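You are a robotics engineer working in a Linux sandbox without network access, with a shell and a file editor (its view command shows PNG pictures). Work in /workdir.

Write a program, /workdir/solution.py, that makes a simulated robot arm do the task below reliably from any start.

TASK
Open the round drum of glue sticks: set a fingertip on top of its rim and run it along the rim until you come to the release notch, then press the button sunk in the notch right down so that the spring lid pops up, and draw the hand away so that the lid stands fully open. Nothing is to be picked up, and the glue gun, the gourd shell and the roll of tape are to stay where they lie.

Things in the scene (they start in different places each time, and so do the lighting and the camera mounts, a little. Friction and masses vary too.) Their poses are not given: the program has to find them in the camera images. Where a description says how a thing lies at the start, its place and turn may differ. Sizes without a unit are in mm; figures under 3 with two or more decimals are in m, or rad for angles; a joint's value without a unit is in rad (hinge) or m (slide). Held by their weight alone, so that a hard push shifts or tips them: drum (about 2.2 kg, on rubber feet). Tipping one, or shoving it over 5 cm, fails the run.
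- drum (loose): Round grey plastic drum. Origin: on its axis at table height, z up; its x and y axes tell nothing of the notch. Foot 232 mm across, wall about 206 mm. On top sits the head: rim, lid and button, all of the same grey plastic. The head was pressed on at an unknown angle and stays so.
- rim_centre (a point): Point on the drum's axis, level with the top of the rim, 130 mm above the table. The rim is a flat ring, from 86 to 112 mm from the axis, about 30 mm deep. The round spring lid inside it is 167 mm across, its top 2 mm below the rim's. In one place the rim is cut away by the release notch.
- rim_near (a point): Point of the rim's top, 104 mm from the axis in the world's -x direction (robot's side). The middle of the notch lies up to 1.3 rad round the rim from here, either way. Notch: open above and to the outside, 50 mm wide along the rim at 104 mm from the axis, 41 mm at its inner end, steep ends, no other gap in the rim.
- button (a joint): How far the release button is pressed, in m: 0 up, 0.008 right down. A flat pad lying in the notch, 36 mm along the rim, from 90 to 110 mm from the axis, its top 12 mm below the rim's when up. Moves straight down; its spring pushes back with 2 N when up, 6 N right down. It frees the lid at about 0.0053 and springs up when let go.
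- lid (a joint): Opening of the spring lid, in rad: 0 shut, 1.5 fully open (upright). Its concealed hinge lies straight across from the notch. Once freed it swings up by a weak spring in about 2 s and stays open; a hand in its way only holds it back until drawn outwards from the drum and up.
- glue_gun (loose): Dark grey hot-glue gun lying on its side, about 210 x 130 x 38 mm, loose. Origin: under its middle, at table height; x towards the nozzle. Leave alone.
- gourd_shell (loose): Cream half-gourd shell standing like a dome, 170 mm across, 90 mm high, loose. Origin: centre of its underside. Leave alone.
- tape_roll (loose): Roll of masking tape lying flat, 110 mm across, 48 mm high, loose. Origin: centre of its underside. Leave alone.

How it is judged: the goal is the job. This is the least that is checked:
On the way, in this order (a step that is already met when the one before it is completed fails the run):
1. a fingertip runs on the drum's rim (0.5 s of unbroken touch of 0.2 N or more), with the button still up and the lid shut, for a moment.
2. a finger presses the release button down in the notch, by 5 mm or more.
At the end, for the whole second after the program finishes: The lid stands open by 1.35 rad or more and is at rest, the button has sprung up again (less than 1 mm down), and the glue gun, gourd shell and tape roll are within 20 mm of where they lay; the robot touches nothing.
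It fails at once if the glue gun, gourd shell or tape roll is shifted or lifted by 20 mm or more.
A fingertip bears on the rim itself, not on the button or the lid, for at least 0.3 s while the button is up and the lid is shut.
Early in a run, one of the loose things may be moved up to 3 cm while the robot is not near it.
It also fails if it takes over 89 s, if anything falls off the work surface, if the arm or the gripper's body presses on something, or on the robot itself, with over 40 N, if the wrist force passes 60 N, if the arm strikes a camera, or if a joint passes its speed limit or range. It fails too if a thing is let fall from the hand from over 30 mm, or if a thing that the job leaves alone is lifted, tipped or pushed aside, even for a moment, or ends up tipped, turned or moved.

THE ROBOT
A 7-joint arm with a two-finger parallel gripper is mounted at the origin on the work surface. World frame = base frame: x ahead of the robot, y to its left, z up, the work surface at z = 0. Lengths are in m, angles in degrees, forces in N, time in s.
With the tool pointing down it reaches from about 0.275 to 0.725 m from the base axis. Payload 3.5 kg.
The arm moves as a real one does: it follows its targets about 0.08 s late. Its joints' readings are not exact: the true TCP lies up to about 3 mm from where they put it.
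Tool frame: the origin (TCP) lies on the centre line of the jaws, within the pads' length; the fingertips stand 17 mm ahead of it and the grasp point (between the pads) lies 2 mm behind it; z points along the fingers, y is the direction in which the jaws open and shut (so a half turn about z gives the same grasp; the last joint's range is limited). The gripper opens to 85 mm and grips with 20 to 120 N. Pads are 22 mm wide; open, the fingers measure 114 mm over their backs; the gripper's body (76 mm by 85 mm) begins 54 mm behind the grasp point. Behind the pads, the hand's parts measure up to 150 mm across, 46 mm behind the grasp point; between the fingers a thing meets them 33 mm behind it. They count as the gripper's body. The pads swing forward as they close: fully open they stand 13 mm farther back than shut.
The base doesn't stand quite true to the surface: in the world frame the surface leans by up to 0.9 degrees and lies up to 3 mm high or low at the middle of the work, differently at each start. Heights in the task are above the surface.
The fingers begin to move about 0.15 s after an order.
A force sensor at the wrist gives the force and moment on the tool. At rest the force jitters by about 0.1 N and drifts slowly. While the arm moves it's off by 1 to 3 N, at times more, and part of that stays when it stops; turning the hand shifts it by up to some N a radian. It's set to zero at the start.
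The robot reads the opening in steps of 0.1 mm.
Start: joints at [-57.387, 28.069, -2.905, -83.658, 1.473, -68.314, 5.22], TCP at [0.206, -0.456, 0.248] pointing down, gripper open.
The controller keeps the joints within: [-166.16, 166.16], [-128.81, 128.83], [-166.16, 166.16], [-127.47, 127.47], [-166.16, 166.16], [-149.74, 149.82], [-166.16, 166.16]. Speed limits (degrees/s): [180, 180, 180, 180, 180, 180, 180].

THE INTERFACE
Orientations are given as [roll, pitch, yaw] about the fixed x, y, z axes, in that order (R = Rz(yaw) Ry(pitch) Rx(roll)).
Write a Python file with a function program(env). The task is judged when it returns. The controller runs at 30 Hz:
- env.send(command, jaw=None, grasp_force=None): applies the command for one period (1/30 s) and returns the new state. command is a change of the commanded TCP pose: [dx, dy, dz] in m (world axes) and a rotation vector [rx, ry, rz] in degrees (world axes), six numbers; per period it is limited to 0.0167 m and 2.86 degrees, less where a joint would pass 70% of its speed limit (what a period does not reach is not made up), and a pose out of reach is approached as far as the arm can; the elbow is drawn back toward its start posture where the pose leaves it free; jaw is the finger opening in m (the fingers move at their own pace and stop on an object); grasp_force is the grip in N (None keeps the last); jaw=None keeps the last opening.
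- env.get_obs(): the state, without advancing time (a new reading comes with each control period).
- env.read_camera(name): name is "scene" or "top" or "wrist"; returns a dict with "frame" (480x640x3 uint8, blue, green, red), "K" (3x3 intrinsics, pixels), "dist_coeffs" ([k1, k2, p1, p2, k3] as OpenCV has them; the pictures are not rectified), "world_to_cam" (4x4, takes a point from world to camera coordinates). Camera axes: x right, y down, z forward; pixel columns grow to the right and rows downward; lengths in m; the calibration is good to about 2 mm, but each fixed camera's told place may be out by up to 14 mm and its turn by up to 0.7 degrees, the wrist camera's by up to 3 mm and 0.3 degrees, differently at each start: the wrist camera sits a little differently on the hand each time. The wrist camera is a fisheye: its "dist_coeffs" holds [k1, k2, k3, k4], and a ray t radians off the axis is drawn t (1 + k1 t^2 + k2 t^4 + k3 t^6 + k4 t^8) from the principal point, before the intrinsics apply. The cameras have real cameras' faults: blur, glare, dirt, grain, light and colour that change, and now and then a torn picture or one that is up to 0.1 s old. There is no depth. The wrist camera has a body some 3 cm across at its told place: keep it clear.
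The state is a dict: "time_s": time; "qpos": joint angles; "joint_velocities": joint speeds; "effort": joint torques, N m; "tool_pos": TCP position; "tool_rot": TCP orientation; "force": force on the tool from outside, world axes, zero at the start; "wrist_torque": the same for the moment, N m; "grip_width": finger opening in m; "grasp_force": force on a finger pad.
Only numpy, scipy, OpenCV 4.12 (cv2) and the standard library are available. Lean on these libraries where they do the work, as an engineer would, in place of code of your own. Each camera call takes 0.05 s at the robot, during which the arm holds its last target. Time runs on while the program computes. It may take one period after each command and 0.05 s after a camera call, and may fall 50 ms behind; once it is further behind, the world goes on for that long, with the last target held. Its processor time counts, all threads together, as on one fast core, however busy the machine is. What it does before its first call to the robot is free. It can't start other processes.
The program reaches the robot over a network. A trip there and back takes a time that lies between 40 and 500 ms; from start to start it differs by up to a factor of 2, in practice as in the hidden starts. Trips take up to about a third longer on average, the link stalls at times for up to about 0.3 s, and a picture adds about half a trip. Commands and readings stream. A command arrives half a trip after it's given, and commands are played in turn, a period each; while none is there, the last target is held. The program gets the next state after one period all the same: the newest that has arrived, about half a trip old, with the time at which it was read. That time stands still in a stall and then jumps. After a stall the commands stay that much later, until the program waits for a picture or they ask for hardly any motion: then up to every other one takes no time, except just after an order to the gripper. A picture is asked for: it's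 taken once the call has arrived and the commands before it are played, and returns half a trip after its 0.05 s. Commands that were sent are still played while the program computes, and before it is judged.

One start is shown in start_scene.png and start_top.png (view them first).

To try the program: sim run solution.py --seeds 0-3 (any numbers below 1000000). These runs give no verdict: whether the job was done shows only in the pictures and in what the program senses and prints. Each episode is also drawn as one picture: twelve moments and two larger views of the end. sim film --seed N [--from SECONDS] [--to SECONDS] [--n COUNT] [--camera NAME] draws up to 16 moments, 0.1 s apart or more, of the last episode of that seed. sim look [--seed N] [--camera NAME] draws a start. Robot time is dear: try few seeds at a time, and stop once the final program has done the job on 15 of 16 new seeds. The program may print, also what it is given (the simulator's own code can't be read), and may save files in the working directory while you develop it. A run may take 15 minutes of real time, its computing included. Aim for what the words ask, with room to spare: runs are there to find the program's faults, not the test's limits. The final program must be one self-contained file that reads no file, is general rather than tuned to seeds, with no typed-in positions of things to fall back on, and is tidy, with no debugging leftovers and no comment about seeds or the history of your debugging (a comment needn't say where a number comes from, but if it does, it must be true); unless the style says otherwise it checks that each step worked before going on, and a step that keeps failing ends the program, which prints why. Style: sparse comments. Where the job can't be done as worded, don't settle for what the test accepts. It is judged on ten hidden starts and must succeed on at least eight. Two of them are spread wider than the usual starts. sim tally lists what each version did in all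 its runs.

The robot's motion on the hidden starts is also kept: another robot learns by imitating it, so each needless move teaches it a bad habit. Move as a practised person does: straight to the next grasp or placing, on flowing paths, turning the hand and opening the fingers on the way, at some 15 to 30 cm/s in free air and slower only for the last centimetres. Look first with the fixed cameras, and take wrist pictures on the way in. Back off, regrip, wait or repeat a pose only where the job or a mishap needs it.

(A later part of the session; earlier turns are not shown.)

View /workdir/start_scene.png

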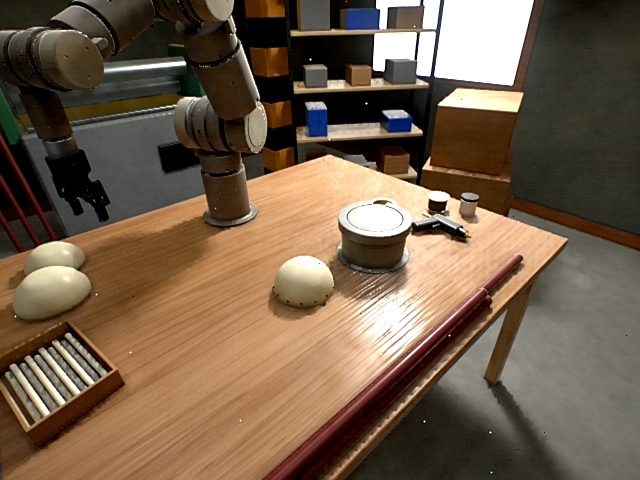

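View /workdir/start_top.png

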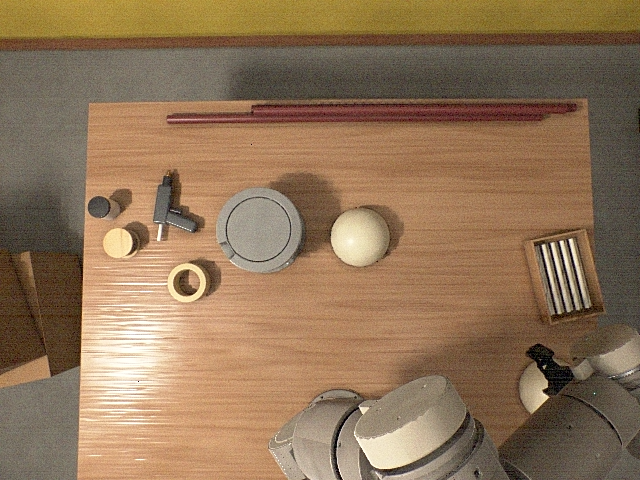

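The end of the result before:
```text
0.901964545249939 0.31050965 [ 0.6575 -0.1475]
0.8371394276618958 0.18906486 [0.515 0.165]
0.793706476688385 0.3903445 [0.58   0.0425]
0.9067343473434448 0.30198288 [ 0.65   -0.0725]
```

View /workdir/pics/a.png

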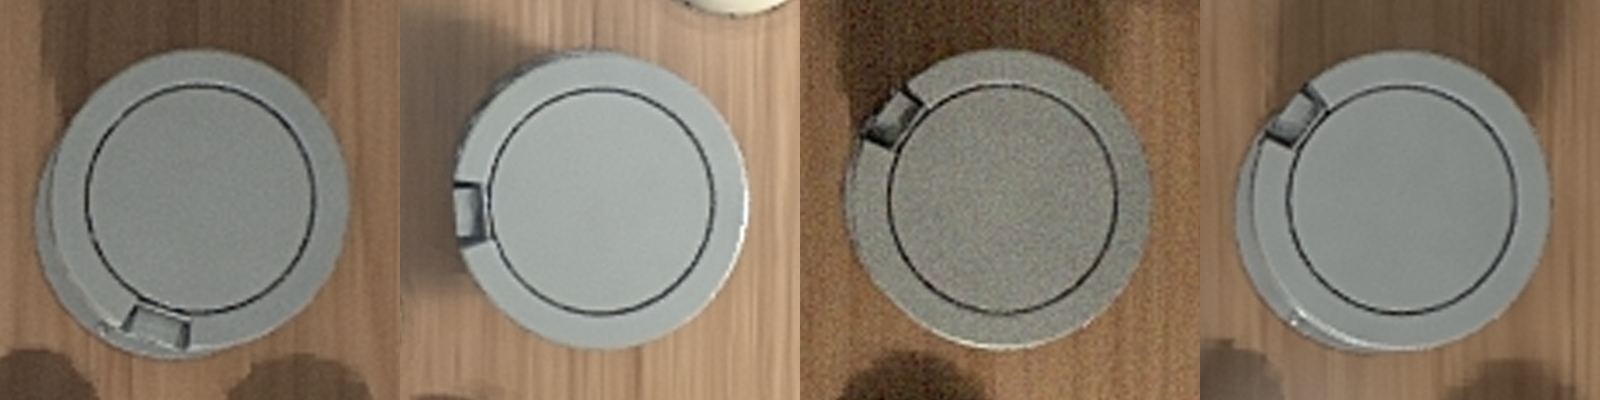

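```bash
cd /workdir; cat > dev/exp1.py <<'E'
import cv2, numpy as np, pickle, time
from scipy.spatial.transform import Rotation as Rot
from scipy.ndimage import gaussian_filter1d
RIM_Z=0.130; GAP_R=0.0848; NOTCH_HALF=0.24; DT=1/30
def plan_view(cam, corner, size, z, res):
    T=np.asarray(cam['world_to_cam'])
    H=np.column_stack([T[:3,0]*res,T[:3,1]*res,T[:3]@[corner[0],corner[1],z,1]])
    K=np.asarray(cam['K'],float); D=np.asarray(cam['dist_coeffs'],float)
    lib=cv2.fisheye if len(D)==4 else cv2
    mx,my=lib.initUndistortRectifyMap(K,D,np.linalg.inv(H),np.eye(3),size,cv2.CV_32FC1)
    return cv2.remap(cam['frame'],mx,my,cv2.INTER_CUBIC)
def ring(cam,corner,size):
    res=.0025
    v=plan_view(cam,corner,size,.129,res)
    g=cv2.GaussianBlur(cv2.cvtColor(v,cv2.COLOR_BGR2GRAY).astype('f4'),(0,0),.7)
    cl=cv2.morphologyEx(g,cv2.MORPH_CLOSE,np.ones((5,5)))
    dark=np.clip((cl-g)/(cl+10)/.15,0,1)
    yy,xx=np.mgrid[-46:47,-46:47]; r=np.hypot(xx,yy)*res
    k=np.exp(-((r-GAP_R)/.002)**2);k/=k.sum()
    k2=((abs(abs(r-GAP_R)-.011)<.004)*1.);k2/=k2.sum()
    s=cv2.filter2D(dark,-1,k-k2)
    _,m,_,l=cv2.minMaxLoc(s)
    return np.array(corner)+np.array(l)*res,m
def notch(cam,c):
    v=cv2.cvtColor(plan_view(cam,c-.15,(300,300),.129,.001),cv2.COLOR_BGR2GRAY).astype('f4')
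    th=np.pi+np.arange(-170,171)*.01; r=np.arange(91,107)
    p=cv2.remap(v,(150+np.outer(r,np.cos(th))).astype('f4'),(150+np.outer(r,np.sin(th))).astype('f4'),cv2.INTER_LINEAR).mean(0)
    a=abs(gaussian_filter1d(np.log(p+5),1.5,order=1))
    return th[np.argmax(np.convolve(a,np.ones(50),'same'))]
def program(env):
    np.set_printoptions(precision=4,suppress=True,linewidth=150)
    log=[];cams=[]
    o=env.get_obs(); P=o['tool_pos'].copy(); R=Rot.from_euler('xyz',o['tool_rot'],degrees=True)
    def send(p,r,tag,jaw=None):
        nonlocal P,R,o
        o=env.send(list(p-P)+list((r*R.inv()).as_rotvec(degrees=True)),jaw=jaw); P=p.copy();R=r
        log.append((tag,P.copy(),o))
    def cam(n):
        c=env.read_camera(n);cams.append((n,c,env.get_obs()));return c
    top=cam('top'); c,m=ring(top,(.15,-.55),(320,440)); ph=notch(top,c); print(c,m,ph-np.pi)
    s=1 if np.dot([-np.sin(ph),np.cos(ph)],c)>0 else -1
    yaw=np.degrees(ph+s*np.pi/2); yaw=(yaw+180)%360-180
    a0=ph-s*.75
    pt=lambda a,z,r=.102:np.array([c[0]+r*np.cos(a),c[1]+r*np.sin(a),z])
    p0=P.copy();p1=pt(a0,.13+.017+.04);y0=o['tool_rot'][2]
    n=100
    for i in range(1,n+1):
        u=i/n;u=u*u*(3-2*u)
        send(p0+(p1-p0)*u,Rot.from_euler('xyz',[180,0,y0+(yaw-y0)*u],degrees=True),'fly',0.0)
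    w=cam('wrist')
    for i in range(6): send(P,R,'hold')
    w=cam('wrist'); cam('top');cam('scene')
    c,m=ring(w,c-.15,(120,120)); ph=notch(w,c); print(c,m,ph-np.pi,o['tool_pos'],P,o['qpos'])
    a0=ph-s*.75
    p0=P.copy();p1=pt(a0,.13+.017+.012)
    for i in range(1,21):
        u=i/20;u=u*u*(3-2*u); send(p0+(p1-p0)*u,R,'down')
    for i in range(6): send(P,R,'hold')
    f0=o['force'].copy()
    for i in range(150):
        send(P-[0,0,.0002],R,'touch')
        if o['force'][2]-f0[2]>5:break
    for i in range(15): send(P,R,'hold')
    zr=P[2]
    z=P[2]
    for a in np.linspace(a0,ph,75):
        e=o['force'][2]-f0[2]-5
        z+=np.clip(e*.00002,-.0002,.0003)
        send(pt(a,z),R,'slide')
    for i in range(8): send(P,R,'hold')
    cam('wrist')
    for i in range(150):
        send(P-[0,0,.0003],R,'press')
        if o['force'][2]-f0[2]>11 or P[2]<zr-.028:break
    for i in range(10): send(P,R,'hold')
    cam('wrist');cam('scene')
    p0=P.copy();p1=pt(ph,zr+.06,.17)
    for i in range(1,31):
        u=i/30;u=u*u*(3-2*u); send(p0+(p1-p0)*np.array([u*u,u*u,u]),R,'away')
    for k in range(5):
        cam('wrist');cam('scene');cam('top')
        for i in range(3): send(P,R,'hold')
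    pickle.dump((log,cams),open('/workdir/data/exp1_%d.pkl'%(time.time()*1000),'wb'))
E
sim run dev/exp1.py --seeds 0-1; ls data
```

```text
seed 0: ran (18.38 s)
  peaks (forces smoothed over 0.04 s; joint_speed as a share of its limit): {'wrist_N': 17.26, 'joint_speed': 0.15}
  printed:
    [ 0.65   -0.0725] 0.9067343473434448 0.6699999999999999
    [ 0.645 -0.07 ] 0.8860790133476257 0.69 [ 0.5471 -0.0649  0.1873] [ 0.5483 -0.0643  0.187 ] [ -3.4355  35.6495   4.252  -80.9637  -2.9134 -63.5735  52.977 ]
seed 1: ran (19.22 s)
  peaks (forces smoothed over 0.04 s; joint_speed as a share of its limit): {'wrist_N': 28.09, 'joint_speed': 0.18}
  printed:
    [0.515 0.165] 0.8371394276618958 -0.08999999999999986
    [0.5225 0.15  ] 0.8660847544670105 -0.08000000000000007 [0.4347 0.0994 0.1893] [0.4344 0.1025 0.187 ] [   8.956    19.9967   14.268  -106.6204   -5.6272  -53.8651  -59.1691]
seed 0 drawn, picture: /workdir/pics/film_6_0.png
seed 1 drawn, picture: /workdir/pics/film_6_1.png
2 run
exp1_1799223491148.pkl
exp1_1799223493015.pkl
probe_1799223328608.pkl
probe_1799223328708.pkl
probe_1799223328878.pkl
probe_1799223329377.pkl
```

```bash
cd /workdir; python3 -c "import matplotlib; print(matplotlib.__version__)"; cat > dev/p.py <<'E'
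import pickle,glob,cv2,numpy as np,sys
np.set_printoptions(precision=2,suppress=True,linewidth=170)
rows=[]
for f in sorted(glob.glob('data/exp1*')):
    log,cams=pickle.load(open(f,'rb'))
    for i,(tag,P,o) in enumerate(log):
        if i>92 and (i%3==0) or i%15==0:
            print(i,tag,'%.2f'%o['time_s'],'cmdz %.2f z %.2f'%(P[2]*1e3,o['tool_pos'][2]*1e3),(o['tool_pos']-P)*1e3,o['force'],o['wrist_torque'],'%.4f'%o['grip_width'])
    w=[c['frame'] for n,c,o in cams if n=='wrist']
    rows.append(np.hstack([w[1],w[3],w[-1]]))
cv2.imwrite('pics/a.png',np.vstack(rows))
E
python3 dev/p.py
```

View /workdir/pics/a.png

View /workdir/pics/film_6_0.png

```text
0 fly 0.14 cmdz 247.99 z 248.03 [-0.11 -0.15  0.05] [ 0.1  -0.01  0.09] [-0.01 -0.    0.  ] 0.0854
15 fly 0.64 cmdz 243.82 z 246.25 [-12.14 -13.47   2.43] [-0.65  0.97  0.23] [-0.    0.03 -0.  ] 0.0388
30 fly 1.14 cmdz 234.05 z 238.37 [-21.71 -24.13   4.32] [-0.11  0.68  0.07] [-0.    0.02 -0.  ] 0.0000
45 fly 1.64 cmdz 221.15 z 226.54 [-26.59 -29.08   5.38] [0.42 0.26 2.25] [0. 0. 0.] 0.0000
60 fly 2.14 cmdz 207.60 z 213.31 [-27.55 -28.22   5.71] [-1.77  1.31  0.06] [-0.    0.01  0.  ] 0.0000
75 fly 2.64 cmdz 195.85 z 200.46 [-21.85 -22.97   4.61] [-0.42 -0.04 -0.31] [0.02 0.02 0.  ] 0.0000
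90 fly 3.14 cmdz 188.39 z 190.24 [-11.44 -12.12   1.84] [-0.61 -0.06 -0.02] [ 0.    0.02 -0.01] 0.0000
93 fly 3.23 cmdz 187.63 z 189.14 [-9.5  -9.93  1.5 ] [ 0.2  -0.38 -0.46] [ 0.02  0.01 -0.  ] 0.0000
96 fly 3.34 cmdz 187.16 z 188.13 [-6.39 -6.39  0.97] [-0.36 -0.56 -0.61] [0.03 0.02 0.  ] 0.0000
99 fly 3.44 cmdz 187.00 z 187.50 [-3.62 -3.22  0.5 ] [-0.81  0.18  0.34] [ 0.02  0.02 -0.01] 0.0000
102 hold 3.72 cmdz 187.00 z 187.19 [-0.95 -0.15  0.19] [-0.7  -0.2  -0.46] [-0.01  0.01  0.  ] 0.0000
105 hold 3.82 cmdz 187.00 z 187.29 [-1.21 -0.58  0.29] [-0.23 -0.06 -0.47] [0.01 0.03 0.02] 0.0000
108 down 4.31 cmdz 185.30 z 187.33 [-0.78 -0.47  2.03] [-0.54  0.24 -0.35] [0.01 0.02 0.  ] 0.0000
111 down 4.41 cmdz 180.95 z 186.94 [-0.2  -0.59  5.99] [-1.44  0.56 -0.09] [ 0.03  0.07 -0.  ] 0.0000
114 down 4.50 cmdz 175.09 z 184.55 [ 1.86 -0.79  9.46] [-0.11 -0.05  0.23] [-0. -0.  0.] 0.0000
117 down 4.61 cmdz 168.86 z 177.66 [ 0.91 -0.61  8.8 ] [-0.51  0.55  0.05] [0.02 0.04 0.  ] 0.0000
120 down 4.71 cmdz 163.38 z 170.81 [ 0.15 -0.52  7.43] [-0.78 -0.53  0.52] [ 0.02  0.02 -0.01] 0.0000
123 down 4.81 cmdz 159.78 z 164.88 [-0.36 -0.48  5.09] [-0.79 -0.48 -0.38] [0.03 0.02 0.01] 0.0000
126 hold 4.91 cmdz 159.00 z 160.54 [-1.13 -0.41  1.54] [-0.12 -0.01 -0.32] [0.01 0.01 0.01] 0.0000
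129 hold 5.01 cmdz 159.00 z 158.89 [-1.49 -0.39 -0.11] [-0.72  0.03 -0.61] [ 0.02  0.04 -0.  ] 0.0000
132 touch 5.11 cmdz 158.80 z 159.10 [-1.6  -0.45  0.3 ] [-0.88 -0.01 -0.11] [0.01 0.01 0.01] 0.0000
135 touch 5.19 cmdz 158.20 z 159.08 [-1.87 -0.45  0.88] [-1.   -0.35  0.04] [-0.01  0.04 -0.  ] 0.0000
138 touch 5.31 cmdz 157.60 z 158.35 [-1.99 -0.44  0.75] [-0.32 -0.24 -0.54] [ 0.02  0.01 -0.02] 0.0000
141 touch 5.41 cmdz 157.00 z 157.77 [-1.71 -0.44  0.77] [-0.73  0.44 -0.38] [ 0.01 -0.    0.01] 0.0000
144 touch 5.51 cmdz 156.40 z 157.31 [-1.4  -0.45  0.91] [-0.64 -0.2  -0.03] [ 0.01  0.01 -0.  ] 0.0000
147 touch 5.60 cmdz 155.80 z 156.81 [-1.33 -0.45  1.01] [-0.74  0.09 -0.01] [-0.    0.02  0.01] 0.0000
150 touch 5.70 cmdz 155.20 z 156.24 [-1.27 -0.45  1.04] [-0.61 -0.16 -0.08] [0.01 0.01 0.  ] 0.0000
153 touch 5.80 cmdz 154.60 z 155.66 [-1.22 -0.44  1.06] [-0.42  0.12 -0.09] [ 0.01  0.01 -0.  ] 0.0000
156 touch 5.91 cmdz 154.00 z 155.02 [-1.19 -0.45  1.02] [-0.32 -0.02 -0.01] [0.01 0.01 0.  ] 0.0000
159 touch 6.00 cmdz 153.40 z 154.49 [-1.17 -0.45  1.09] [-0.11  0.37  0.14] [0.01 0.01 0.01] 0.0000
162 touch 6.11 cmdz 152.80 z 153.85 [-1.14 -0.45  1.05] [-0.48  0.48 -0.23] [0.03 0.   0.01] 0.0000
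165 touch 6.21 cmdz 152.20 z 153.33 [-1.1  -0.46  1.13] [-0.52  0.05 -0.13] [0.   0.02 0.01] 0.0000
168 touch 6.31 cmdz 151.60 z 152.76 [-1.05 -0.45  1.16] [-0.72  0.1  -0.32] [0.01 0.02 0.01] 0.0000
171 touch 6.41 cmdz 151.00 z 152.18 [-1.01 -0.46  1.18] [-0.38  0.2  -0.12] [ 0.    0.01 -0.  ] 0.0000
174 touch 6.51 cmdz 150.40 z 151.61 [-0.94 -0.46  1.21] [-1.02  0.03 -0.01] [ 0.01  0.01 -0.01] 0.0000
177 touch 6.61 cmdz 149.80 z 151.05 [-0.87 -0.45  1.25] [-0.66  0.2  -0.05] [0.01 0.02 0.02] 0.0000
180 touch 6.71 cmdz 149.20 z 150.50 [-0.78 -0.46  1.3 ] [-0.23  0.5   0.13] [0.02 0.01 0.  ] 0.0000
183 touch 6.81 cmdz 148.60 z 149.95 [-0.7  -0.46  1.35] [-0.74  0.15 -0.19] [0.02 0.04 0.  ] 0.0000
186 touch 6.90 cmdz 148.00 z 149.44 [-0.61 -0.47  1.44] [-0.93  0.42  0.48] [ 0.01  0.02 -0.  ] 0.0000
189 touch 7.01 cmdz 147.40 z 148.85 [-0.5  -0.46  1.45] [-0.88  0.21 -0.  ] [0.01 0.03 0.01] 0.0000
192 touch 7.11 cmdz 146.80 z 148.34 [-0.43 -0.48  1.54] [-1.35  1.04  3.97] [0.15 0.11 0.01] 0.0000
195 hold 7.21 cmdz 146.60 z 148.24 [-0.43 -0.49  1.64] [-2.53  2.03 10.32] [0.39 0.4  0.01] 0.0000
198 hold 7.31 cmdz 146.60 z 148.19 [-0.44 -0.49  1.59] [-2.97  2.45 13.15] [0.48 0.54 0.01] 0.0000
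201 hold 7.40 cmdz 146.60 z 148.19 [-0.45 -0.49  1.59] [-2.6   2.29 13.21] [ 0.45  0.45 -0.  ] 0.0000
204 hold 7.51 cmdz 146.60 z 148.18 [-0.47 -0.49  1.58] [-2.07  2.37 13.51] [ 0.45  0.34 -0.01] 0.0000
207 hold 7.61 cmdz 146.60 z 148.17 [-0.49 -0.49  1.57] [-1.5   2.34 14.02] [0.44 0.22 0.  ] 0.0000
210 slide 7.71 cmdz 146.98 z 148.16 [-0.44  0.54  1.18] [-1.08  2.42 14.55] [0.46 0.14 0.01] 0.0000
213 slide 7.81 cmdz 147.58 z 148.16 [-0.36  3.62  0.58] [-0.24  2.63 13.94] [0.48 0.01 0.01] 0.0000
216 slide 7.90 cmdz 148.16 z 148.16 [-0.32  6.57 -0.  ] [-1.89  7.95 15.36] [ 1.6   0.33 -0.  ] -0.0000
219 slide 8.01 cmdz 148.71 z 148.27 [-0.38  8.16 -0.43] [0.05 6.   6.09] [ 1.24 -0.13  0.02] 0.0000
222 slide 8.11 cmdz 148.69 z 148.30 [-1.31  6.29 -0.39] [-0.11  2.3   3.07] [ 0.5  -0.1   0.02] 0.0000
225 slide 8.21 cmdz 148.52 z 148.32 [-1.95  5.68 -0.2 ] [-1.67  1.41  1.25] [0.16 0.01 0.01] 0.0000
228 slide 8.31 cmdz 148.31 z 148.30 [-2.04  4.79 -0.01] [-0.93  0.35  0.4 ] [0.08 0.03 0.01] 0.0000
231 slide 8.41 cmdz 148.07 z 148.29 [-2.09  4.05  0.23] [-0.82  0.32  0.31] [0.05 0.03 0.01] 0.0000
234 slide 8.51 cmdz 147.81 z 148.24 [-2.18  3.65  0.43] [-0.64  1.86  0.32] [0.12 0.02 0.  ] 0.0000
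237 slide 8.61 cmdz 147.55 z 148.19 [-2.29  3.32  0.65] [-0.78  0.48  0.23] [0.25 0.06 0.02] 0.0000
240 slide 8.71 cmdz 147.33 z 148.13 [-2.42  3.16  0.8 ] [-1.15  1.88  3.32] [ 0.52  0.12 -0.01] 0.0000
243 slide 8.81 cmdz 147.36 z 147.99 [-2.68  4.52  0.64] [-4.37  8.32  9.59] [1.74 0.89 0.02] -0.0000
246 slide 8.91 cmdz 147.75 z 147.95 [-2.9   5.71  0.2 ] [-5.09  8.37 11.41] [1.8  0.92 0.01] -0.0000
249 slide 9.00 cmdz 147.95 z 148.05 [-2.48  4.44  0.1 ] [-1.15  1.93  3.44] [0.54 0.11 0.01] 0.0000
252 slide 9.11 cmdz 147.77 z 148.13 [-3.01  2.63  0.36] [-1.23 -0.23 -0.28] [-0.    0.04 -0.01] 0.0000
255 slide 9.20 cmdz 147.49 z 148.05 [-3.14  3.17  0.56] [-0.61  0.    0.4 ] [0.1  0.07 0.  ] 0.0000
258 slide 9.29 cmdz 147.39 z 147.93 [-3.46  4.39  0.54] [-2.93  4.09  5.3 ] [0.88 0.56 0.02] -0.0000
261 slide 9.40 cmdz 147.58 z 147.84 [-3.58  5.25  0.25] [-5.9   7.68 10.31] [1.65 1.03 0.01] -0.0000
264 slide 9.45 cmdz 147.90 z 147.84 [-4.27  6.74 -0.06] [-4.72  7.23  9.18] [1.49 0.88 0.01] -0.0000
267 slide 9.61 cmdz 147.89 z 147.90 [-3.45  3.79  0.  ] [-0.46  1.66  3.09] [0.46 0.13 0.02] 0.0000
270 slide 9.71 cmdz 147.71 z 148.00 [-4.23  4.23  0.29] [-1.08  0.05 -0.61] [0.01 0.03 0.01] 0.0000
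273 slide 9.81 cmdz 147.41 z 148.08 [-4.22  3.87  0.67] [-0.57 -0.11  0.03] [0.   0.02 0.  ] 0.0000
276 slide 9.90 cmdz 147.15 z 147.84 [-4.47  4.2   0.69] [-1.78  1.24  1.19] [0.21 0.16 0.  ] 0.0000
279 slide 10.00 cmdz 146.97 z 147.57 [-4.7   4.55  0.6 ] [-1.76  1.92  0.96] [0.26 0.22 0.  ] 0.0000
282 slide 10.11 cmdz 146.70 z 147.25 [-4.54  3.7   0.55] [-0.35  0.12  0.03] [0.02 0.02 0.01] 0.0000
285 hold 10.21 cmdz 146.60 z 147.07 [-3.41  2.09  0.46] [-1.34  0.5  -0.43] [0.01 0.05 0.01] 0.0000
288 hold 10.30 cmdz 146.60 z 146.85 [-1.58 -0.04  0.25] [-0.17 -0.23  0.28] [ 0.   -0.01  0.  ] 0.0000
291 hold 10.39 cmdz 146.60 z 146.56 [-1.07 -1.   -0.04] [-0.68  0.05 -0.27] [-0.01  0.02  0.01] 0.0000
294 press 10.66 cmdz 145.70 z 146.69 [-0.92 -0.63  0.99] [-0.2   0.1   0.14] [ 0.03  0.   -0.  ] 0.0000
297 press 10.76 cmdz 144.80 z 146.66 [-1.03 -0.92  1.86] [-0.87 -0.12  0.3 ] [-0.01  0.03  0.02] 0.0000
300 press 10.86 cmdz 143.90 z 146.47 [-0.65 -0.71  2.57] [-0.77  0.24  0.26] [0.03 0.01 0.01] 0.0000
303 press 10.96 cmdz 143.00 z 145.32 [-0.9  -0.82  2.32] [-0.06  0.22 -0.47] [0.01 0.02 0.  ] 0.0000
306 press 11.06 cmdz 142.10 z 143.94 [-1.11 -0.63  1.84] [-0.26  0.26 -0.09] [0.01 0.01 0.  ] 0.0000
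309 press 11.16 cmdz 141.20 z 142.86 [-1.15 -0.67  1.66] [-1.14  0.31 -0.55] [0.   0.03 0.  ] 0.0000
312 press 11.25 cmdz 140.30 z 141.96 [-1.13 -0.6   1.66] [-0.82  0.18 -0.21] [-0.01  0.03  0.  ] 0.0000
315 press 11.36 cmdz 139.40 z 140.93 [-1.15 -0.57  1.53] [-1.13 -0.15 -0.26] [-0.    0.04 -0.01] 0.0000
318 press 11.45 cmdz 138.50 z 140.07 [-1.06 -0.23  1.56] [-0.65 -0.03 -0.67] [ 0.01  0.02 -0.01] 0.0000
321 press 11.56 cmdz 137.60 z 139.10 [-1.03 -0.26  1.49] [-0.79  0.15  0.01] [ 0.01  0.01 -0.  ] 0.0000
324 press 11.66 cmdz 136.70 z 138.18 [-1.   -0.18  1.48] [-0.53 -0.03  0.36] [0.01 0.02 0.03] 0.0000
327 press 11.76 cmdz 135.80 z 137.26 [-0.98 -0.13  1.46] [-0.41 -0.23  0.25] [0.   0.02 0.01] 0.0000
330 press 11.86 cmdz 134.90 z 136.35 [-0.96 -0.07  1.44] [-0.66 -0.15 -0.04] [ 0.01  0.01 -0.01] 0.0000
333 press 11.95 cmdz 134.00 z 135.56 [-0.95 -0.06  1.56] [0.08 0.03 1.05] [ 0.04  0.08 -0.  ] 0.0000
336 press 12.06 cmdz 133.10 z 134.77 [-0.94 -0.13  1.66] [-0.79  1.54  2.13] [0.28 0.11 0.  ] 0.0000
339 press 12.16 cmdz 132.20 z 133.97 [-0.95 -0.19  1.77] [-1.09  1.88  3.71] [0.39 0.15 0.  ] -0.0000
342 press 12.26 cmdz 131.30 z 133.24 [-0.95 -0.29  1.94] [-2.24  2.82  6.39] [0.5  0.32 0.01] -0.0000
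345 press 12.36 cmdz 130.40 z 132.56 [-0.96 -0.52  2.16] [-2.67  2.56  8.4 ] [0.49 0.43 0.02] -0.0000
348 press 12.46 cmdz 129.50 z 131.73 [-1.07 -0.79  2.23] [-3.15  1.33  7.86] [0.26 0.41 0.02] -0.0000
351 press 12.56 cmdz 128.60 z 130.85 [-1.11 -0.95  2.25] [-2.9   1.27  8.66] [0.23 0.48 0.01] -0.0000
354 press 12.66 cmdz 127.70 z 129.88 [-1.16 -1.04  2.17] [-2.69  0.89  8.83] [0.27 0.45 0.01] -0.0000
357 press 12.75 cmdz 126.80 z 129.28 [-1.15 -1.08  2.48] [-3.73  1.17 10.14] [0.33 0.54 0.01] -0.0000
360 press 12.86 cmdz 125.90 z 128.37 [-1.16 -1.11  2.47] [-3.81  1.28 10.78] [0.38 0.61 0.01] -0.0000
363 hold 12.96 cmdz 125.90 z 127.50 [-1.17 -1.15  1.6 ] [-3.73  1.12 11.96] [0.41 0.61 0.01] -0.0000
366 hold 13.06 cmdz 125.90 z 127.33 [-1.2  -1.2   1.42] [-4.34  1.74 14.19] [0.5  0.77 0.02] -0.0000
369 hold 13.16 cmdz 125.90 z 127.33 [-1.2  -1.18  1.43] [-4.36  1.31 14.34] [0.43 0.79 0.01] -0.0000
372 away 13.53 cmdz 126.93 z 127.33 [-1.18 -1.18  0.4 ] [-4.44  1.26 14.27] [0.41 0.77 0.02] -0.0000
375 away 13.62 cmdz 131.88 z 127.33 [-0.91 -0.94 -4.55] [-4.46  1.35 14.23] [0.42 0.78 0.01] -0.0000
378 away 13.72 cmdz 140.06 z 127.80 [ -0.05   0.35 -12.26] [ 2.97 -0.12  3.72] [-0.11 -0.78 -0.02] 0.0000
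381 away 13.82 cmdz 150.50 z 134.41 [  1.34   3.2  -16.09] [-0.2   0.06  0.71] [ 0.06 -0.28 -0.  ] 0.0000
384 away 13.93 cmdz 162.22 z 145.06 [  4.4    5.94 -17.16] [-1.14 -0.95 -0.38] [ 0.01 -0.01  0.01] 0.0000
387 away 14.03 cmdz 174.27 z 158.04 [  9.32   9.13 -16.24] [-2.01  0.06 -0.52] [0.06 0.02 0.  ] 0.0000
390 away 14.12 cmdz 185.68 z 170.90 [ 13.92  10.8  -14.78] [0.27 0.49 0.8 ] [ 0.01 -0.03  0.  ] 0.0000
393 away 14.22 cmdz 195.47 z 183.59 [ 12.84  10.09 -11.88] [-0.34  1.   -0.3 ] [0.02 0.04 0.01] 0.0000
396 away 14.32 cmdz 202.68 z 192.32 [ 12.21   9.8  -10.36] [-0.83  0.43  0.34] [ 0.03 -0.   -0.  ] 0.0000
399 away 14.43 cmdz 206.34 z 201.33 [ 6.4   5.06 -5.01] [-1.54 -0.12 -0.43] [-0.01  0.05  0.02] 0.0000
402 hold 14.91 cmdz 206.60 z 207.45 [-1.23 -1.    0.85] [-0.58 -0.35 -0.25] [-0.01  0.02  0.01] 0.0000
405 hold 15.42 cmdz 206.60 z 206.84 [-1.41 -0.53  0.24] [-0.88 -0.12 -0.01] [ 0.01  0.02 -0.  ] 0.0000
408 hold 15.95 cmdz 206.60 z 206.80 [-1.39 -0.44  0.2 ] [-0.53  0.   -0.09] [ 0.    0.03 -0.01] 0.0000
411 hold 16.40 cmdz 206.60 z 206.80 [-1.39 -0.44  0.2 ] [-0.64 -0.11 -0.11] [ 0.    0.02 -0.01] 0.0000
414 hold 16.99 cmdz 206.60 z 206.79 [-1.32 -0.25  0.19] [-0.38 -0.21 -0.13] [-0.    0.02  0.  ] 0.0000
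0 fly 0.15 cmdz 246.03 z 246.06 [-0.09 -0.18  0.03] [-0.12  0.09  0.07] [ 0.01  0.   -0.01] 0.0854
15 fly 0.64 cmdz 242.00 z 246.15 [ -8.15 -21.13   4.15] [-0.51 -0.32 -1.03] [-0.01  0.02  0.  ] 0.0439
30 fly 1.14 cmdz 232.54 z 238.80 [-13.03 -34.66   6.25] [-1.64  0.44 -1.64] [0.01 0.03 0.  ] 0.0000
45 fly 1.64 cmdz 220.06 z 228.24 [-17.79 -46.22   8.18] [-1.74  1.55 -0.32] [-0.15  0.04  0.02] 0.0000
60 fly 2.15 cmdz 206.94 z 215.14 [-17.18 -45.23   8.2 ] [ 0.9   4.24 -0.76] [0.02 0.01 0.03] 0.0000
75 fly 2.64 cmdz 195.57 z 203.30 [-15.76 -38.96   7.73] [1.05 2.29 0.96] [ 0.02 -0.    0.02] 0.0000
90 fly 3.14 cmdz 188.35 z 194.02 [ -8.12 -21.99   5.67] [-0.63  2.25  0.41] [0.02 0.01 0.02] 0.0000
93 fly 3.24 cmdz 187.61 z 192.61 [ -6.09 -17.55   5.  ] [-0.45  3.06 -1.86] [0.03 0.   0.04] 0.0000
96 fly 3.34 cmdz 187.16 z 191.04 [ -3.76 -12.13   3.89] [-1.62  1.77 -0.97] [0.04 0.01 0.03] 0.0000
99 fly 3.44 cmdz 187.00 z 189.85 [-1.64 -6.57  2.85] [-0.26  1.93  1.35] [ 0.06 -0.01  0.02] 0.0000
102 hold 3.74 cmdz 187.00 z 189.30 [ 0.67 -3.52  2.3 ] [-0.21  2.23 -0.34] [0.01 0.   0.02] 0.0000
105 hold 3.83 cmdz 187.00 z 189.29 [ 0.27 -3.06  2.29] [-0.91  2.56 -0.77] [0.02 0.04 0.02] 0.0000
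108 down 4.36 cmdz 185.30 z 189.23 [ 0.18 -2.36  3.94] [-0.78  2.22 -0.17] [0.   0.01 0.03] 0.0000
111 down 4.46 cmdz 180.95 z 188.77 [-1.65  0.81  7.81] [-1.07  2.45  0.25] [0.05 0.03 0.01] 0.0000
114 down 4.57 cmdz 175.09 z 185.55 [-1.86  1.56 10.46] [0.24 2.05 0.69] [ 0.01 -0.    0.02] 0.0000
117 down 4.65 cmdz 168.86 z 180.77 [-2.36  2.33 11.91] [0.28 1.36 0.6 ] [0.   0.01 0.01] 0.0000
120 down 4.77 cmdz 163.38 z 173.01 [-2.13  1.34  9.64] [-0.36  1.71  0.34] [ 0.03 -0.01  0.03] 0.0000
123 down 4.86 cmdz 159.78 z 167.43 [-1.61  0.21  7.65] [-0.19  2.3   0.16] [-0.01 -0.    0.01] 0.0000
126 hold 4.96 cmdz 159.00 z 162.80 [-0.51 -2.02  3.8 ] [-1.23  1.   -0.39] [0.   0.01 0.02] 0.0000
129 hold 5.05 cmdz 159.00 z 160.76 [ 0.07 -3.21  1.76] [-0.96  1.94 -0.13] [-0.   -0.    0.02] 0.0000
132 touch 5.16 cmdz 158.80 z 161.18 [ 0.62 -2.87  2.38] [-0.68  1.99  0.64] [ 0.03 -0.01  0.01] 0.0000
135 touch 5.26 cmdz 158.20 z 161.58 [ 0.98 -2.59  3.38] [-0.65  2.71  0.14] [0.02 0.01 0.02] 0.0000
138 touch 5.37 cmdz 157.60 z 161.04 [ 0.66 -2.77  3.44] [-0.78  2.1   0.34] [ 0.01 -0.    0.03] 0.0000
141 touch 5.47 cmdz 157.00 z 160.17 [ 0.43 -2.9   3.17] [-0.85  1.93  0.38] [0.01 0.01 0.02] 0.0000
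144 touch 5.57 cmdz 156.40 z 159.49 [ 0.48 -2.91  3.09] [-0.11  2.24  0.48] [0.01 0.01 0.02] 0.0000
147 touch 5.66 cmdz 155.80 z 158.94 [ 0.5  -2.93  3.14] [-0.88  2.05  0.19] [0.   0.01 0.03] 0.0000
150 touch 5.76 cmdz 155.20 z 158.34 [ 0.52 -2.94  3.14] [-0.95  2.11  0.28] [ 0.02 -0.    0.04] 0.0000
153 touch 5.87 cmdz 154.60 z 157.69 [ 0.52 -2.95  3.09] [-0.74  1.84  0.24] [0.01 0.01 0.03] 0.0000
156 touch 5.96 cmdz 154.00 z 157.14 [ 0.53 -2.95  3.14] [-1.25  2.08  0.04] [0.01 0.01 0.02] 0.0000
159 touch 6.07 cmdz 153.40 z 156.49 [ 0.53 -2.95  3.09] [-0.63  1.83  0.51] [0.02 0.   0.03] 0.0000
162 touch 6.17 cmdz 152.80 z 155.89 [ 0.54 -2.95  3.09] [-0.92  1.94  0.11] [0.01 0.   0.03] 0.0000
165 touch 6.26 cmdz 152.20 z 155.34 [ 0.54 -2.96  3.14] [-1.07  2.4   0.35] [0.03 0.02 0.03] 0.0000
168 touch 6.37 cmdz 151.60 z 154.69 [ 0.54 -2.96  3.09] [-1.31  2.15 -0.26] [0.02 0.02 0.02] 0.0000
171 touch 6.46 cmdz 151.00 z 154.14 [ 0.54 -2.96  3.14] [-1.02  2.19 -0.04] [0.   0.02 0.03] 0.0000
174 touch 6.56 cmdz 150.40 z 153.54 [ 0.54 -2.96  3.14] [-0.56  2.4   0.15] [0.02 0.01 0.02] 0.0000
177 touch 6.66 cmdz 149.80 z 152.94 [ 0.54 -2.96  3.14] [-0.6   2.09  0.14] [0.01 0.02 0.03] 0.0000
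180 touch 6.75 cmdz 149.20 z 152.40 [ 0.54 -2.96  3.2 ] [-0.47  2.11  0.29] [0.01 0.01 0.01] 0.0000
183 touch 6.86 cmdz 148.60 z 151.74 [ 0.54 -2.96  3.14] [-0.39  2.65  0.08] [ 0.02 -0.    0.02] 0.0000
186 touch 6.96 cmdz 148.00 z 151.15 [ 0.54 -2.96  3.15] [-0.7   2.52  0.35] [0.02 0.   0.  ] 0.0000
189 touch 7.07 cmdz 147.40 z 150.49 [ 0.54 -2.96  3.09] [-0.13  1.75  0.18] [ 0.01 -0.    0.01] 0.0000
192 touch 7.16 cmdz 146.80 z 149.95 [ 0.54 -2.96  3.15] [-0.79  2.35  0.1 ] [ 0.02 -0.    0.01] 0.0000
195 touch 7.25 cmdz 146.20 z 149.40 [ 0.55 -2.96  3.2 ] [-0.82  1.82  0.08] [0.02 0.01 0.03] 0.0000
198 touch 7.36 cmdz 145.60 z 148.75 [ 0.54 -2.96  3.15] [-1.23  1.77  0.52] [0.01 0.01 0.02] 0.0000
201 touch 7.47 cmdz 145.00 z 148.09 [ 0.54 -2.96  3.09] [-0.85  1.75  0.5 ] [0.   0.   0.03] 0.0000
204 touch 7.57 cmdz 144.40 z 147.50 [ 0.54 -2.96  3.1 ] [-1.18  1.9   0.21] [0.01 0.   0.02] 0.0000
207 touch 7.66 cmdz 143.80 z 147.25 [ 0.56 -3.    3.45] [-2.86  2.33  7.43] [0.11 0.41 0.01] 0.0000
210 hold 7.76 cmdz 143.80 z 147.13 [ 0.6  -3.03  3.33] [-4.96  2.65 15.91] [0.2  0.97 0.02] -0.0000
213 hold 7.87 cmdz 143.80 z 147.08 [ 0.61 -3.05  3.28] [-6.26  3.05 19.32] [0.24 1.23 0.04] -0.0000
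216 hold 7.96 cmdz 143.80 z 147.08 [ 0.62 -3.05  3.28] [-6.61  2.83 19.13] [0.21 1.32 0.04] -0.0000
219 hold 8.07 cmdz 143.80 z 147.07 [ 0.64 -3.06  3.27] [-7.25  2.93 19.86] [0.22 1.45 0.03] -0.0000
222 hold 8.16 cmdz 143.80 z 147.07 [ 0.65 -3.05  3.27] [-7.61  2.83 20.45] [0.2  1.57 0.03] -0.0000
225 slide 8.25 cmdz 144.70 z 147.06 [ 1.93 -4.69  2.36] [-8.31  2.72 21.02] [0.17 1.69 0.04] -0.0000
228 slide 8.36 cmdz 145.56 z 147.15 [ 3.7  -7.12  1.58] [-5.35  0.58 14.67] [-0.23  1.02  0.02] -0.0000
231 slide 8.46 cmdz 145.83 z 147.33 [ 5.08 -8.38  1.5 ] [ 0.79 -1.53  3.16] [-0.7  -0.24  0.03] -0.0000
234 slide 8.57 cmdz 145.62 z 147.48 [ 4.76 -6.34  1.86] [-0.32  2.05 -0.06] [-0.02 -0.04  0.01] -0.0000
237 slide 8.67 cmdz 145.29 z 147.49 [ 3.41 -6.38  2.2 ] [-0.9   1.96 -0.04] [-0.02 -0.02  0.02] -0.0000
240 slide 8.76 cmdz 144.96 z 147.47 [ 3.   -7.11  2.51] [0.28 1.22 0.63] [-0.15 -0.07  0.02] -0.0000
243 slide 8.86 cmdz 144.70 z 147.45 [ 3.2  -7.46  2.74] [ 0.34 -0.55  2.89] [-0.38 -0.22  0.02] -0.0000
246 slide 8.96 cmdz 144.55 z 147.41 [ 3.35 -7.89  2.86] [ 0.9  -1.61  3.96] [-0.79 -0.42  0.05] -0.0000
249 slide 9.06 cmdz 144.49 z 147.39 [ 3.41 -8.25  2.9 ] [ 3.12 -3.72  5.86] [-1.14 -0.61  0.03] -0.0000
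252 slide 9.17 cmdz 144.55 z 147.39 [ 3.32 -8.33  2.83] [ 2.56 -4.45  7.12] [-1.31 -0.65  0.01] -0.0000
255 slide 9.26 cmdz 144.67 z 147.40 [ 3.29 -8.67  2.73] [ 2.64 -3.84  7.15] [-1.31 -0.64  0.02] -0.0000
258 slide 9.35 cmdz 144.76 z 147.42 [ 3.13 -8.88  2.66] [ 1.84 -4.12  6.73] [-1.23 -0.58  0.02] -0.0000
261 slide 9.47 cmdz 144.79 z 147.46 [ 2.61 -8.18  2.67] [ 1.43 -2.7   5.15] [-1.04 -0.44  0.02] -0.0000
264 slide 9.56 cmdz 144.75 z 147.49 [ 2.33 -8.22  2.75] [ 1.45 -1.54  4.9 ] [-0.86 -0.37  0.03] -0.0000
267 slide 9.67 cmdz 144.71 z 147.52 [ 1.76 -7.69  2.81] [ 1.4  -1.91  4.  ] [-0.73 -0.3   0.01] -0.0000
270 slide 9.77 cmdz 144.62 z 147.55 [ 1.24 -7.51  2.93] [ 0.36 -1.01  4.13] [-0.62 -0.26  0.03] -0.0000
273 slide 9.86 cmdz 144.61 z 147.47 [ 1.08 -8.61  2.86] [ 1.71 -5.17  7.22] [-1.46 -0.48  0.02] -0.0000
276 slide 9.97 cmdz 144.76 z 147.44 [ 1.18 -9.64  2.68] [ 0.54 -7.56  8.29] [-1.99 -0.29  0.02] -0.0000
279 slide 10.06 cmdz 144.95 z 147.45 [ 1.13 -9.85  2.5 ] [ 1.71 -6.23  9.01] [-1.82 -0.34  0.03] -0.0000
282 slide 10.16 cmdz 145.12 z 147.47 [ 0.81 -9.29  2.34] [ 0.54 -5.26  7.76] [-1.49 -0.27  0.03] -0.0000
285 slide 10.26 cmdz 145.23 z 147.48 [ 0.43 -8.84  2.25] [ 0.75 -3.91  6.28] [-1.17 -0.17  0.02] -0.0000
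288 slide 10.37 cmdz 145.21 z 147.44 [ 0.04 -8.12  2.23] [ 0.23 -2.26  4.21] [-0.83 -0.09  0.01] -0.0000
291 slide 10.47 cmdz 145.07 z 147.21 [-0.23 -6.98  2.14] [-0.26  1.84  0.3 ] [0.   0.01 0.01] 0.0000
294 slide 10.57 cmdz 144.74 z 147.07 [-0.16 -6.65  2.33] [-0.68  2.09 -0.66] [0.01 0.   0.03] 0.0000
297 slide 10.66 cmdz 144.38 z 146.93 [-0.12 -7.23  2.55] [-0.88  1.5   0.06] [-0.    0.    0.01] 0.0000
300 hold 10.76 cmdz 144.38 z 146.65 [ 0.18 -4.43  2.26] [-0.89  2.09 -0.52] [0.01 0.02 0.01] 0.0000
303 hold 10.87 cmdz 144.38 z 146.38 [ 0.43 -2.31  2.  ] [-0.5   2.64  0.07] [0.05 0.01 0.02] 0.0000
306 press 11.12 cmdz 144.08 z 146.64 [ 0.55 -3.12  2.55] [-0.35  2.24 -0.3 ] [0.01 0.01 0.01] 0.0000
309 press 11.22 cmdz 143.18 z 146.60 [ 0.55 -3.11  3.42] [-0.5   2.06 -0.06] [ 0.01 -0.    0.01] 0.0000
312 press 11.31 cmdz 142.28 z 146.06 [ 0.17 -3.09  3.78] [-0.78  2.35  0.01] [0.01 0.02 0.01] 0.0000
315 press 11.42 cmdz 141.38 z 145.13 [ 0.61 -2.96  3.75] [-0.11  2.09 -0.27] [0.01 0.   0.03] 0.0000
318 press 11.52 cmdz 140.48 z 144.30 [ 0.95 -2.76  3.82] [-0.28  1.53  0.05] [ 0.01 -0.    0.02] 0.0000
321 press 11.62 cmdz 139.58 z 143.47 [ 1.32 -2.56  3.89] [-0.68  1.71 -0.08] [0.   0.02 0.02] 0.0000
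324 press 11.72 cmdz 138.68 z 142.62 [ 1.28 -2.59  3.94] [-0.58  1.29  0.09] [0.   0.01 0.02] 0.0000
327 press 11.82 cmdz 137.78 z 141.41 [ 0.82 -2.83  3.63] [-0.75  1.94  0.07] [0.02 0.01 0.02] 0.0000
330 press 11.92 cmdz 136.88 z 140.53 [ 0.72 -2.89  3.64] [-0.55  1.95  0.11] [-0.01  0.01  0.02] 0.0000
333 press 12.03 cmdz 135.98 z 139.52 [ 0.67 -2.91  3.54] [-0.08  1.52  0.11] [ 0.01 -0.01  0.02] 0.0000
336 press 12.12 cmdz 135.08 z 138.59 [ 0.62 -2.94  3.51] [-0.26  1.85 -0.03] [0.01 0.01 0.03] 0.0000
339 press 12.22 cmdz 134.18 z 137.76 [ 0.59 -2.96  3.58] [-0.31  2.08  0.48] [-0.    0.01  0.01] 0.0000
342 press 12.31 cmdz 133.28 z 136.92 [ 0.57 -2.96  3.64] [-0.49  1.98  0.42] [0.03 0.01 0.03] 0.0000
345 press 12.43 cmdz 132.38 z 135.87 [ 0.56 -2.97  3.48] [-0.81  1.77  0.73] [0.03 0.02 0.04] 0.0000
348 press 12.53 cmdz 131.48 z 135.04 [ 0.54 -2.98  3.56] [-1.44  2.16  2.58] [0.02 0.13 0.02] 0.0000
351 press 12.62 cmdz 130.58 z 134.20 [ 0.56 -2.98  3.62] [-1.66  2.36  3.66] [0.02 0.23 0.02] 0.0000
354 press 12.72 cmdz 129.68 z 133.36 [ 0.55 -2.99  3.68] [-2.15  1.93  4.24] [0.04 0.26 0.03] 0.0000
357 press 12.82 cmdz 128.78 z 132.52 [ 0.54 -2.98  3.73] [-1.91  2.24  4.18] [0.04 0.29 0.02] 0.0000
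360 press 12.93 cmdz 127.88 z 131.51 [ 0.52 -2.99  3.63] [-1.59  2.21  4.91] [0.02 0.33 0.03] 0.0000
363 press 13.03 cmdz 126.98 z 130.60 [ 0.51 -2.99  3.62] [-2.48  1.97  5.45] [0.03 0.37 0.01] 0.0000
366 press 13.12 cmdz 126.08 z 129.63 [ 0.49 -2.99  3.54] [-2.19  2.35  5.51] [0.01 0.39 0.03] 0.0000
369 press 13.22 cmdz 125.18 z 128.89 [ 0.5  -2.99  3.71] [-2.65  1.9   6.95] [0.04 0.48 0.02] 0.0000
372 press 13.32 cmdz 124.28 z 128.03 [ 0.47 -3.    3.74] [-2.66  2.72  6.95] [0.04 0.52 0.02] 0.0000
375 press 13.41 cmdz 123.38 z 127.28 [ 0.39 -3.01  3.9 ] [-4.69  2.25 12.62] [0.11 0.89 0.03] 0.0000
378 hold 13.52 cmdz 123.38 z 126.91 [ 0.3  -3.01  3.53] [-8.02  3.02 23.31] [0.19 1.65 0.03] 0.0000
381 hold 13.62 cmdz 123.38 z 126.74 [ 0.24 -3.03  3.36] [-9.3   3.06 27.58] [0.22 1.93 0.05] 0.0000
384 hold 13.72 cmdz 123.38 z 126.76 [ 0.24 -3.03  3.38] [-8.98  3.06 26.81] [0.23 1.84 0.03] 0.0000
387 away 14.12 cmdz 124.41 z 126.74 [ 0.22 -3.04  2.34] [-8.27  3.42 26.95] [0.29 1.72 0.02] 0.0000
390 away 14.22 cmdz 129.34 z 126.74 [ 0.58 -3.07 -2.59] [-8.27  3.53 26.88] [0.31 1.73 0.03] 0.0000
393 away 14.32 cmdz 137.49 z 127.64 [ 2.19 -3.26 -9.85] [2.78 3.83 4.76] [ 0.33 -0.78  0.02] -0.0000
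396 away 14.42 cmdz 147.89 z 132.85 [  4.93  -3.7  -15.04] [1.44 2.23 1.37] [ 0.03 -0.45  0.02] -0.0000
399 away 14.52 cmdz 159.58 z 142.35 [  8.19  -4.5  -17.23] [-1.42  2.95 -0.7 ] [0.   0.01 0.03] 0.0000
402 away 14.62 cmdz 171.59 z 156.64 [ 14.75  -3.86 -14.95] [0.59 3.09 0.57] [ 0.01 -0.05  0.02] 0.0000
405 away 14.72 cmdz 182.95 z 169.79 [ 19.09  -3.53 -13.16] [-0.6   1.97  0.26] [ 0.01 -0.02  0.02] 0.0000
408 away 14.82 cmdz 192.71 z 180.68 [ 20.96  -3.8  -12.02] [-0.31  1.77 -0.17] [ 0.01 -0.    0.03] 0.0000
411 away 14.92 cmdz 199.89 z 191.63 [18.61 -3.56 -8.27] [-0.55  2.32  0.36] [0.02 0.02 0.03] 0.0000
414 away 15.02 cmdz 203.54 z 200.55 [12.15 -2.95 -2.99] [-1.26  0.96  0.68] [0.02 0.04 0.02] 0.0000
417 hold 15.53 cmdz 203.80 z 206.11 [ 0.48 -2.77  2.31] [-0.58  2.16 -0.26] [0.01 0.01 0.01] 0.0000
420 hold 16.15 cmdz 203.80 z 205.98 [ 0.45 -3.28  2.18] [-0.86  1.81 -0.08] [0.   0.02 0.01] 0.0000
423 hold 16.68 cmdz 203.80 z 205.90 [ 0.42 -3.58  2.1 ] [-0.9   1.93  0.25] [0.01 0.03 0.04] 0.0000
426 hold 17.24 cmdz 203.80 z 205.95 [ 0.46 -3.15  2.15] [-0.9   1.96  0.  ] [0.01 0.01 0.01] 0.0000
429 hold 17.82 cmdz 203.80 z 206.14 [ 0.61 -2.96  2.34] [-0.73  2.16  0.08] [0.01 0.01 0.02] 0.0000
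Traceback (most recent call last):
  File "<string>", line 1, in <module>
    import matplotlib; print(matplotlib.__version__)
    ^^^^^^^^^^^^^^^^^
ModuleNotFoundError: No module named 'matplotlib'
```

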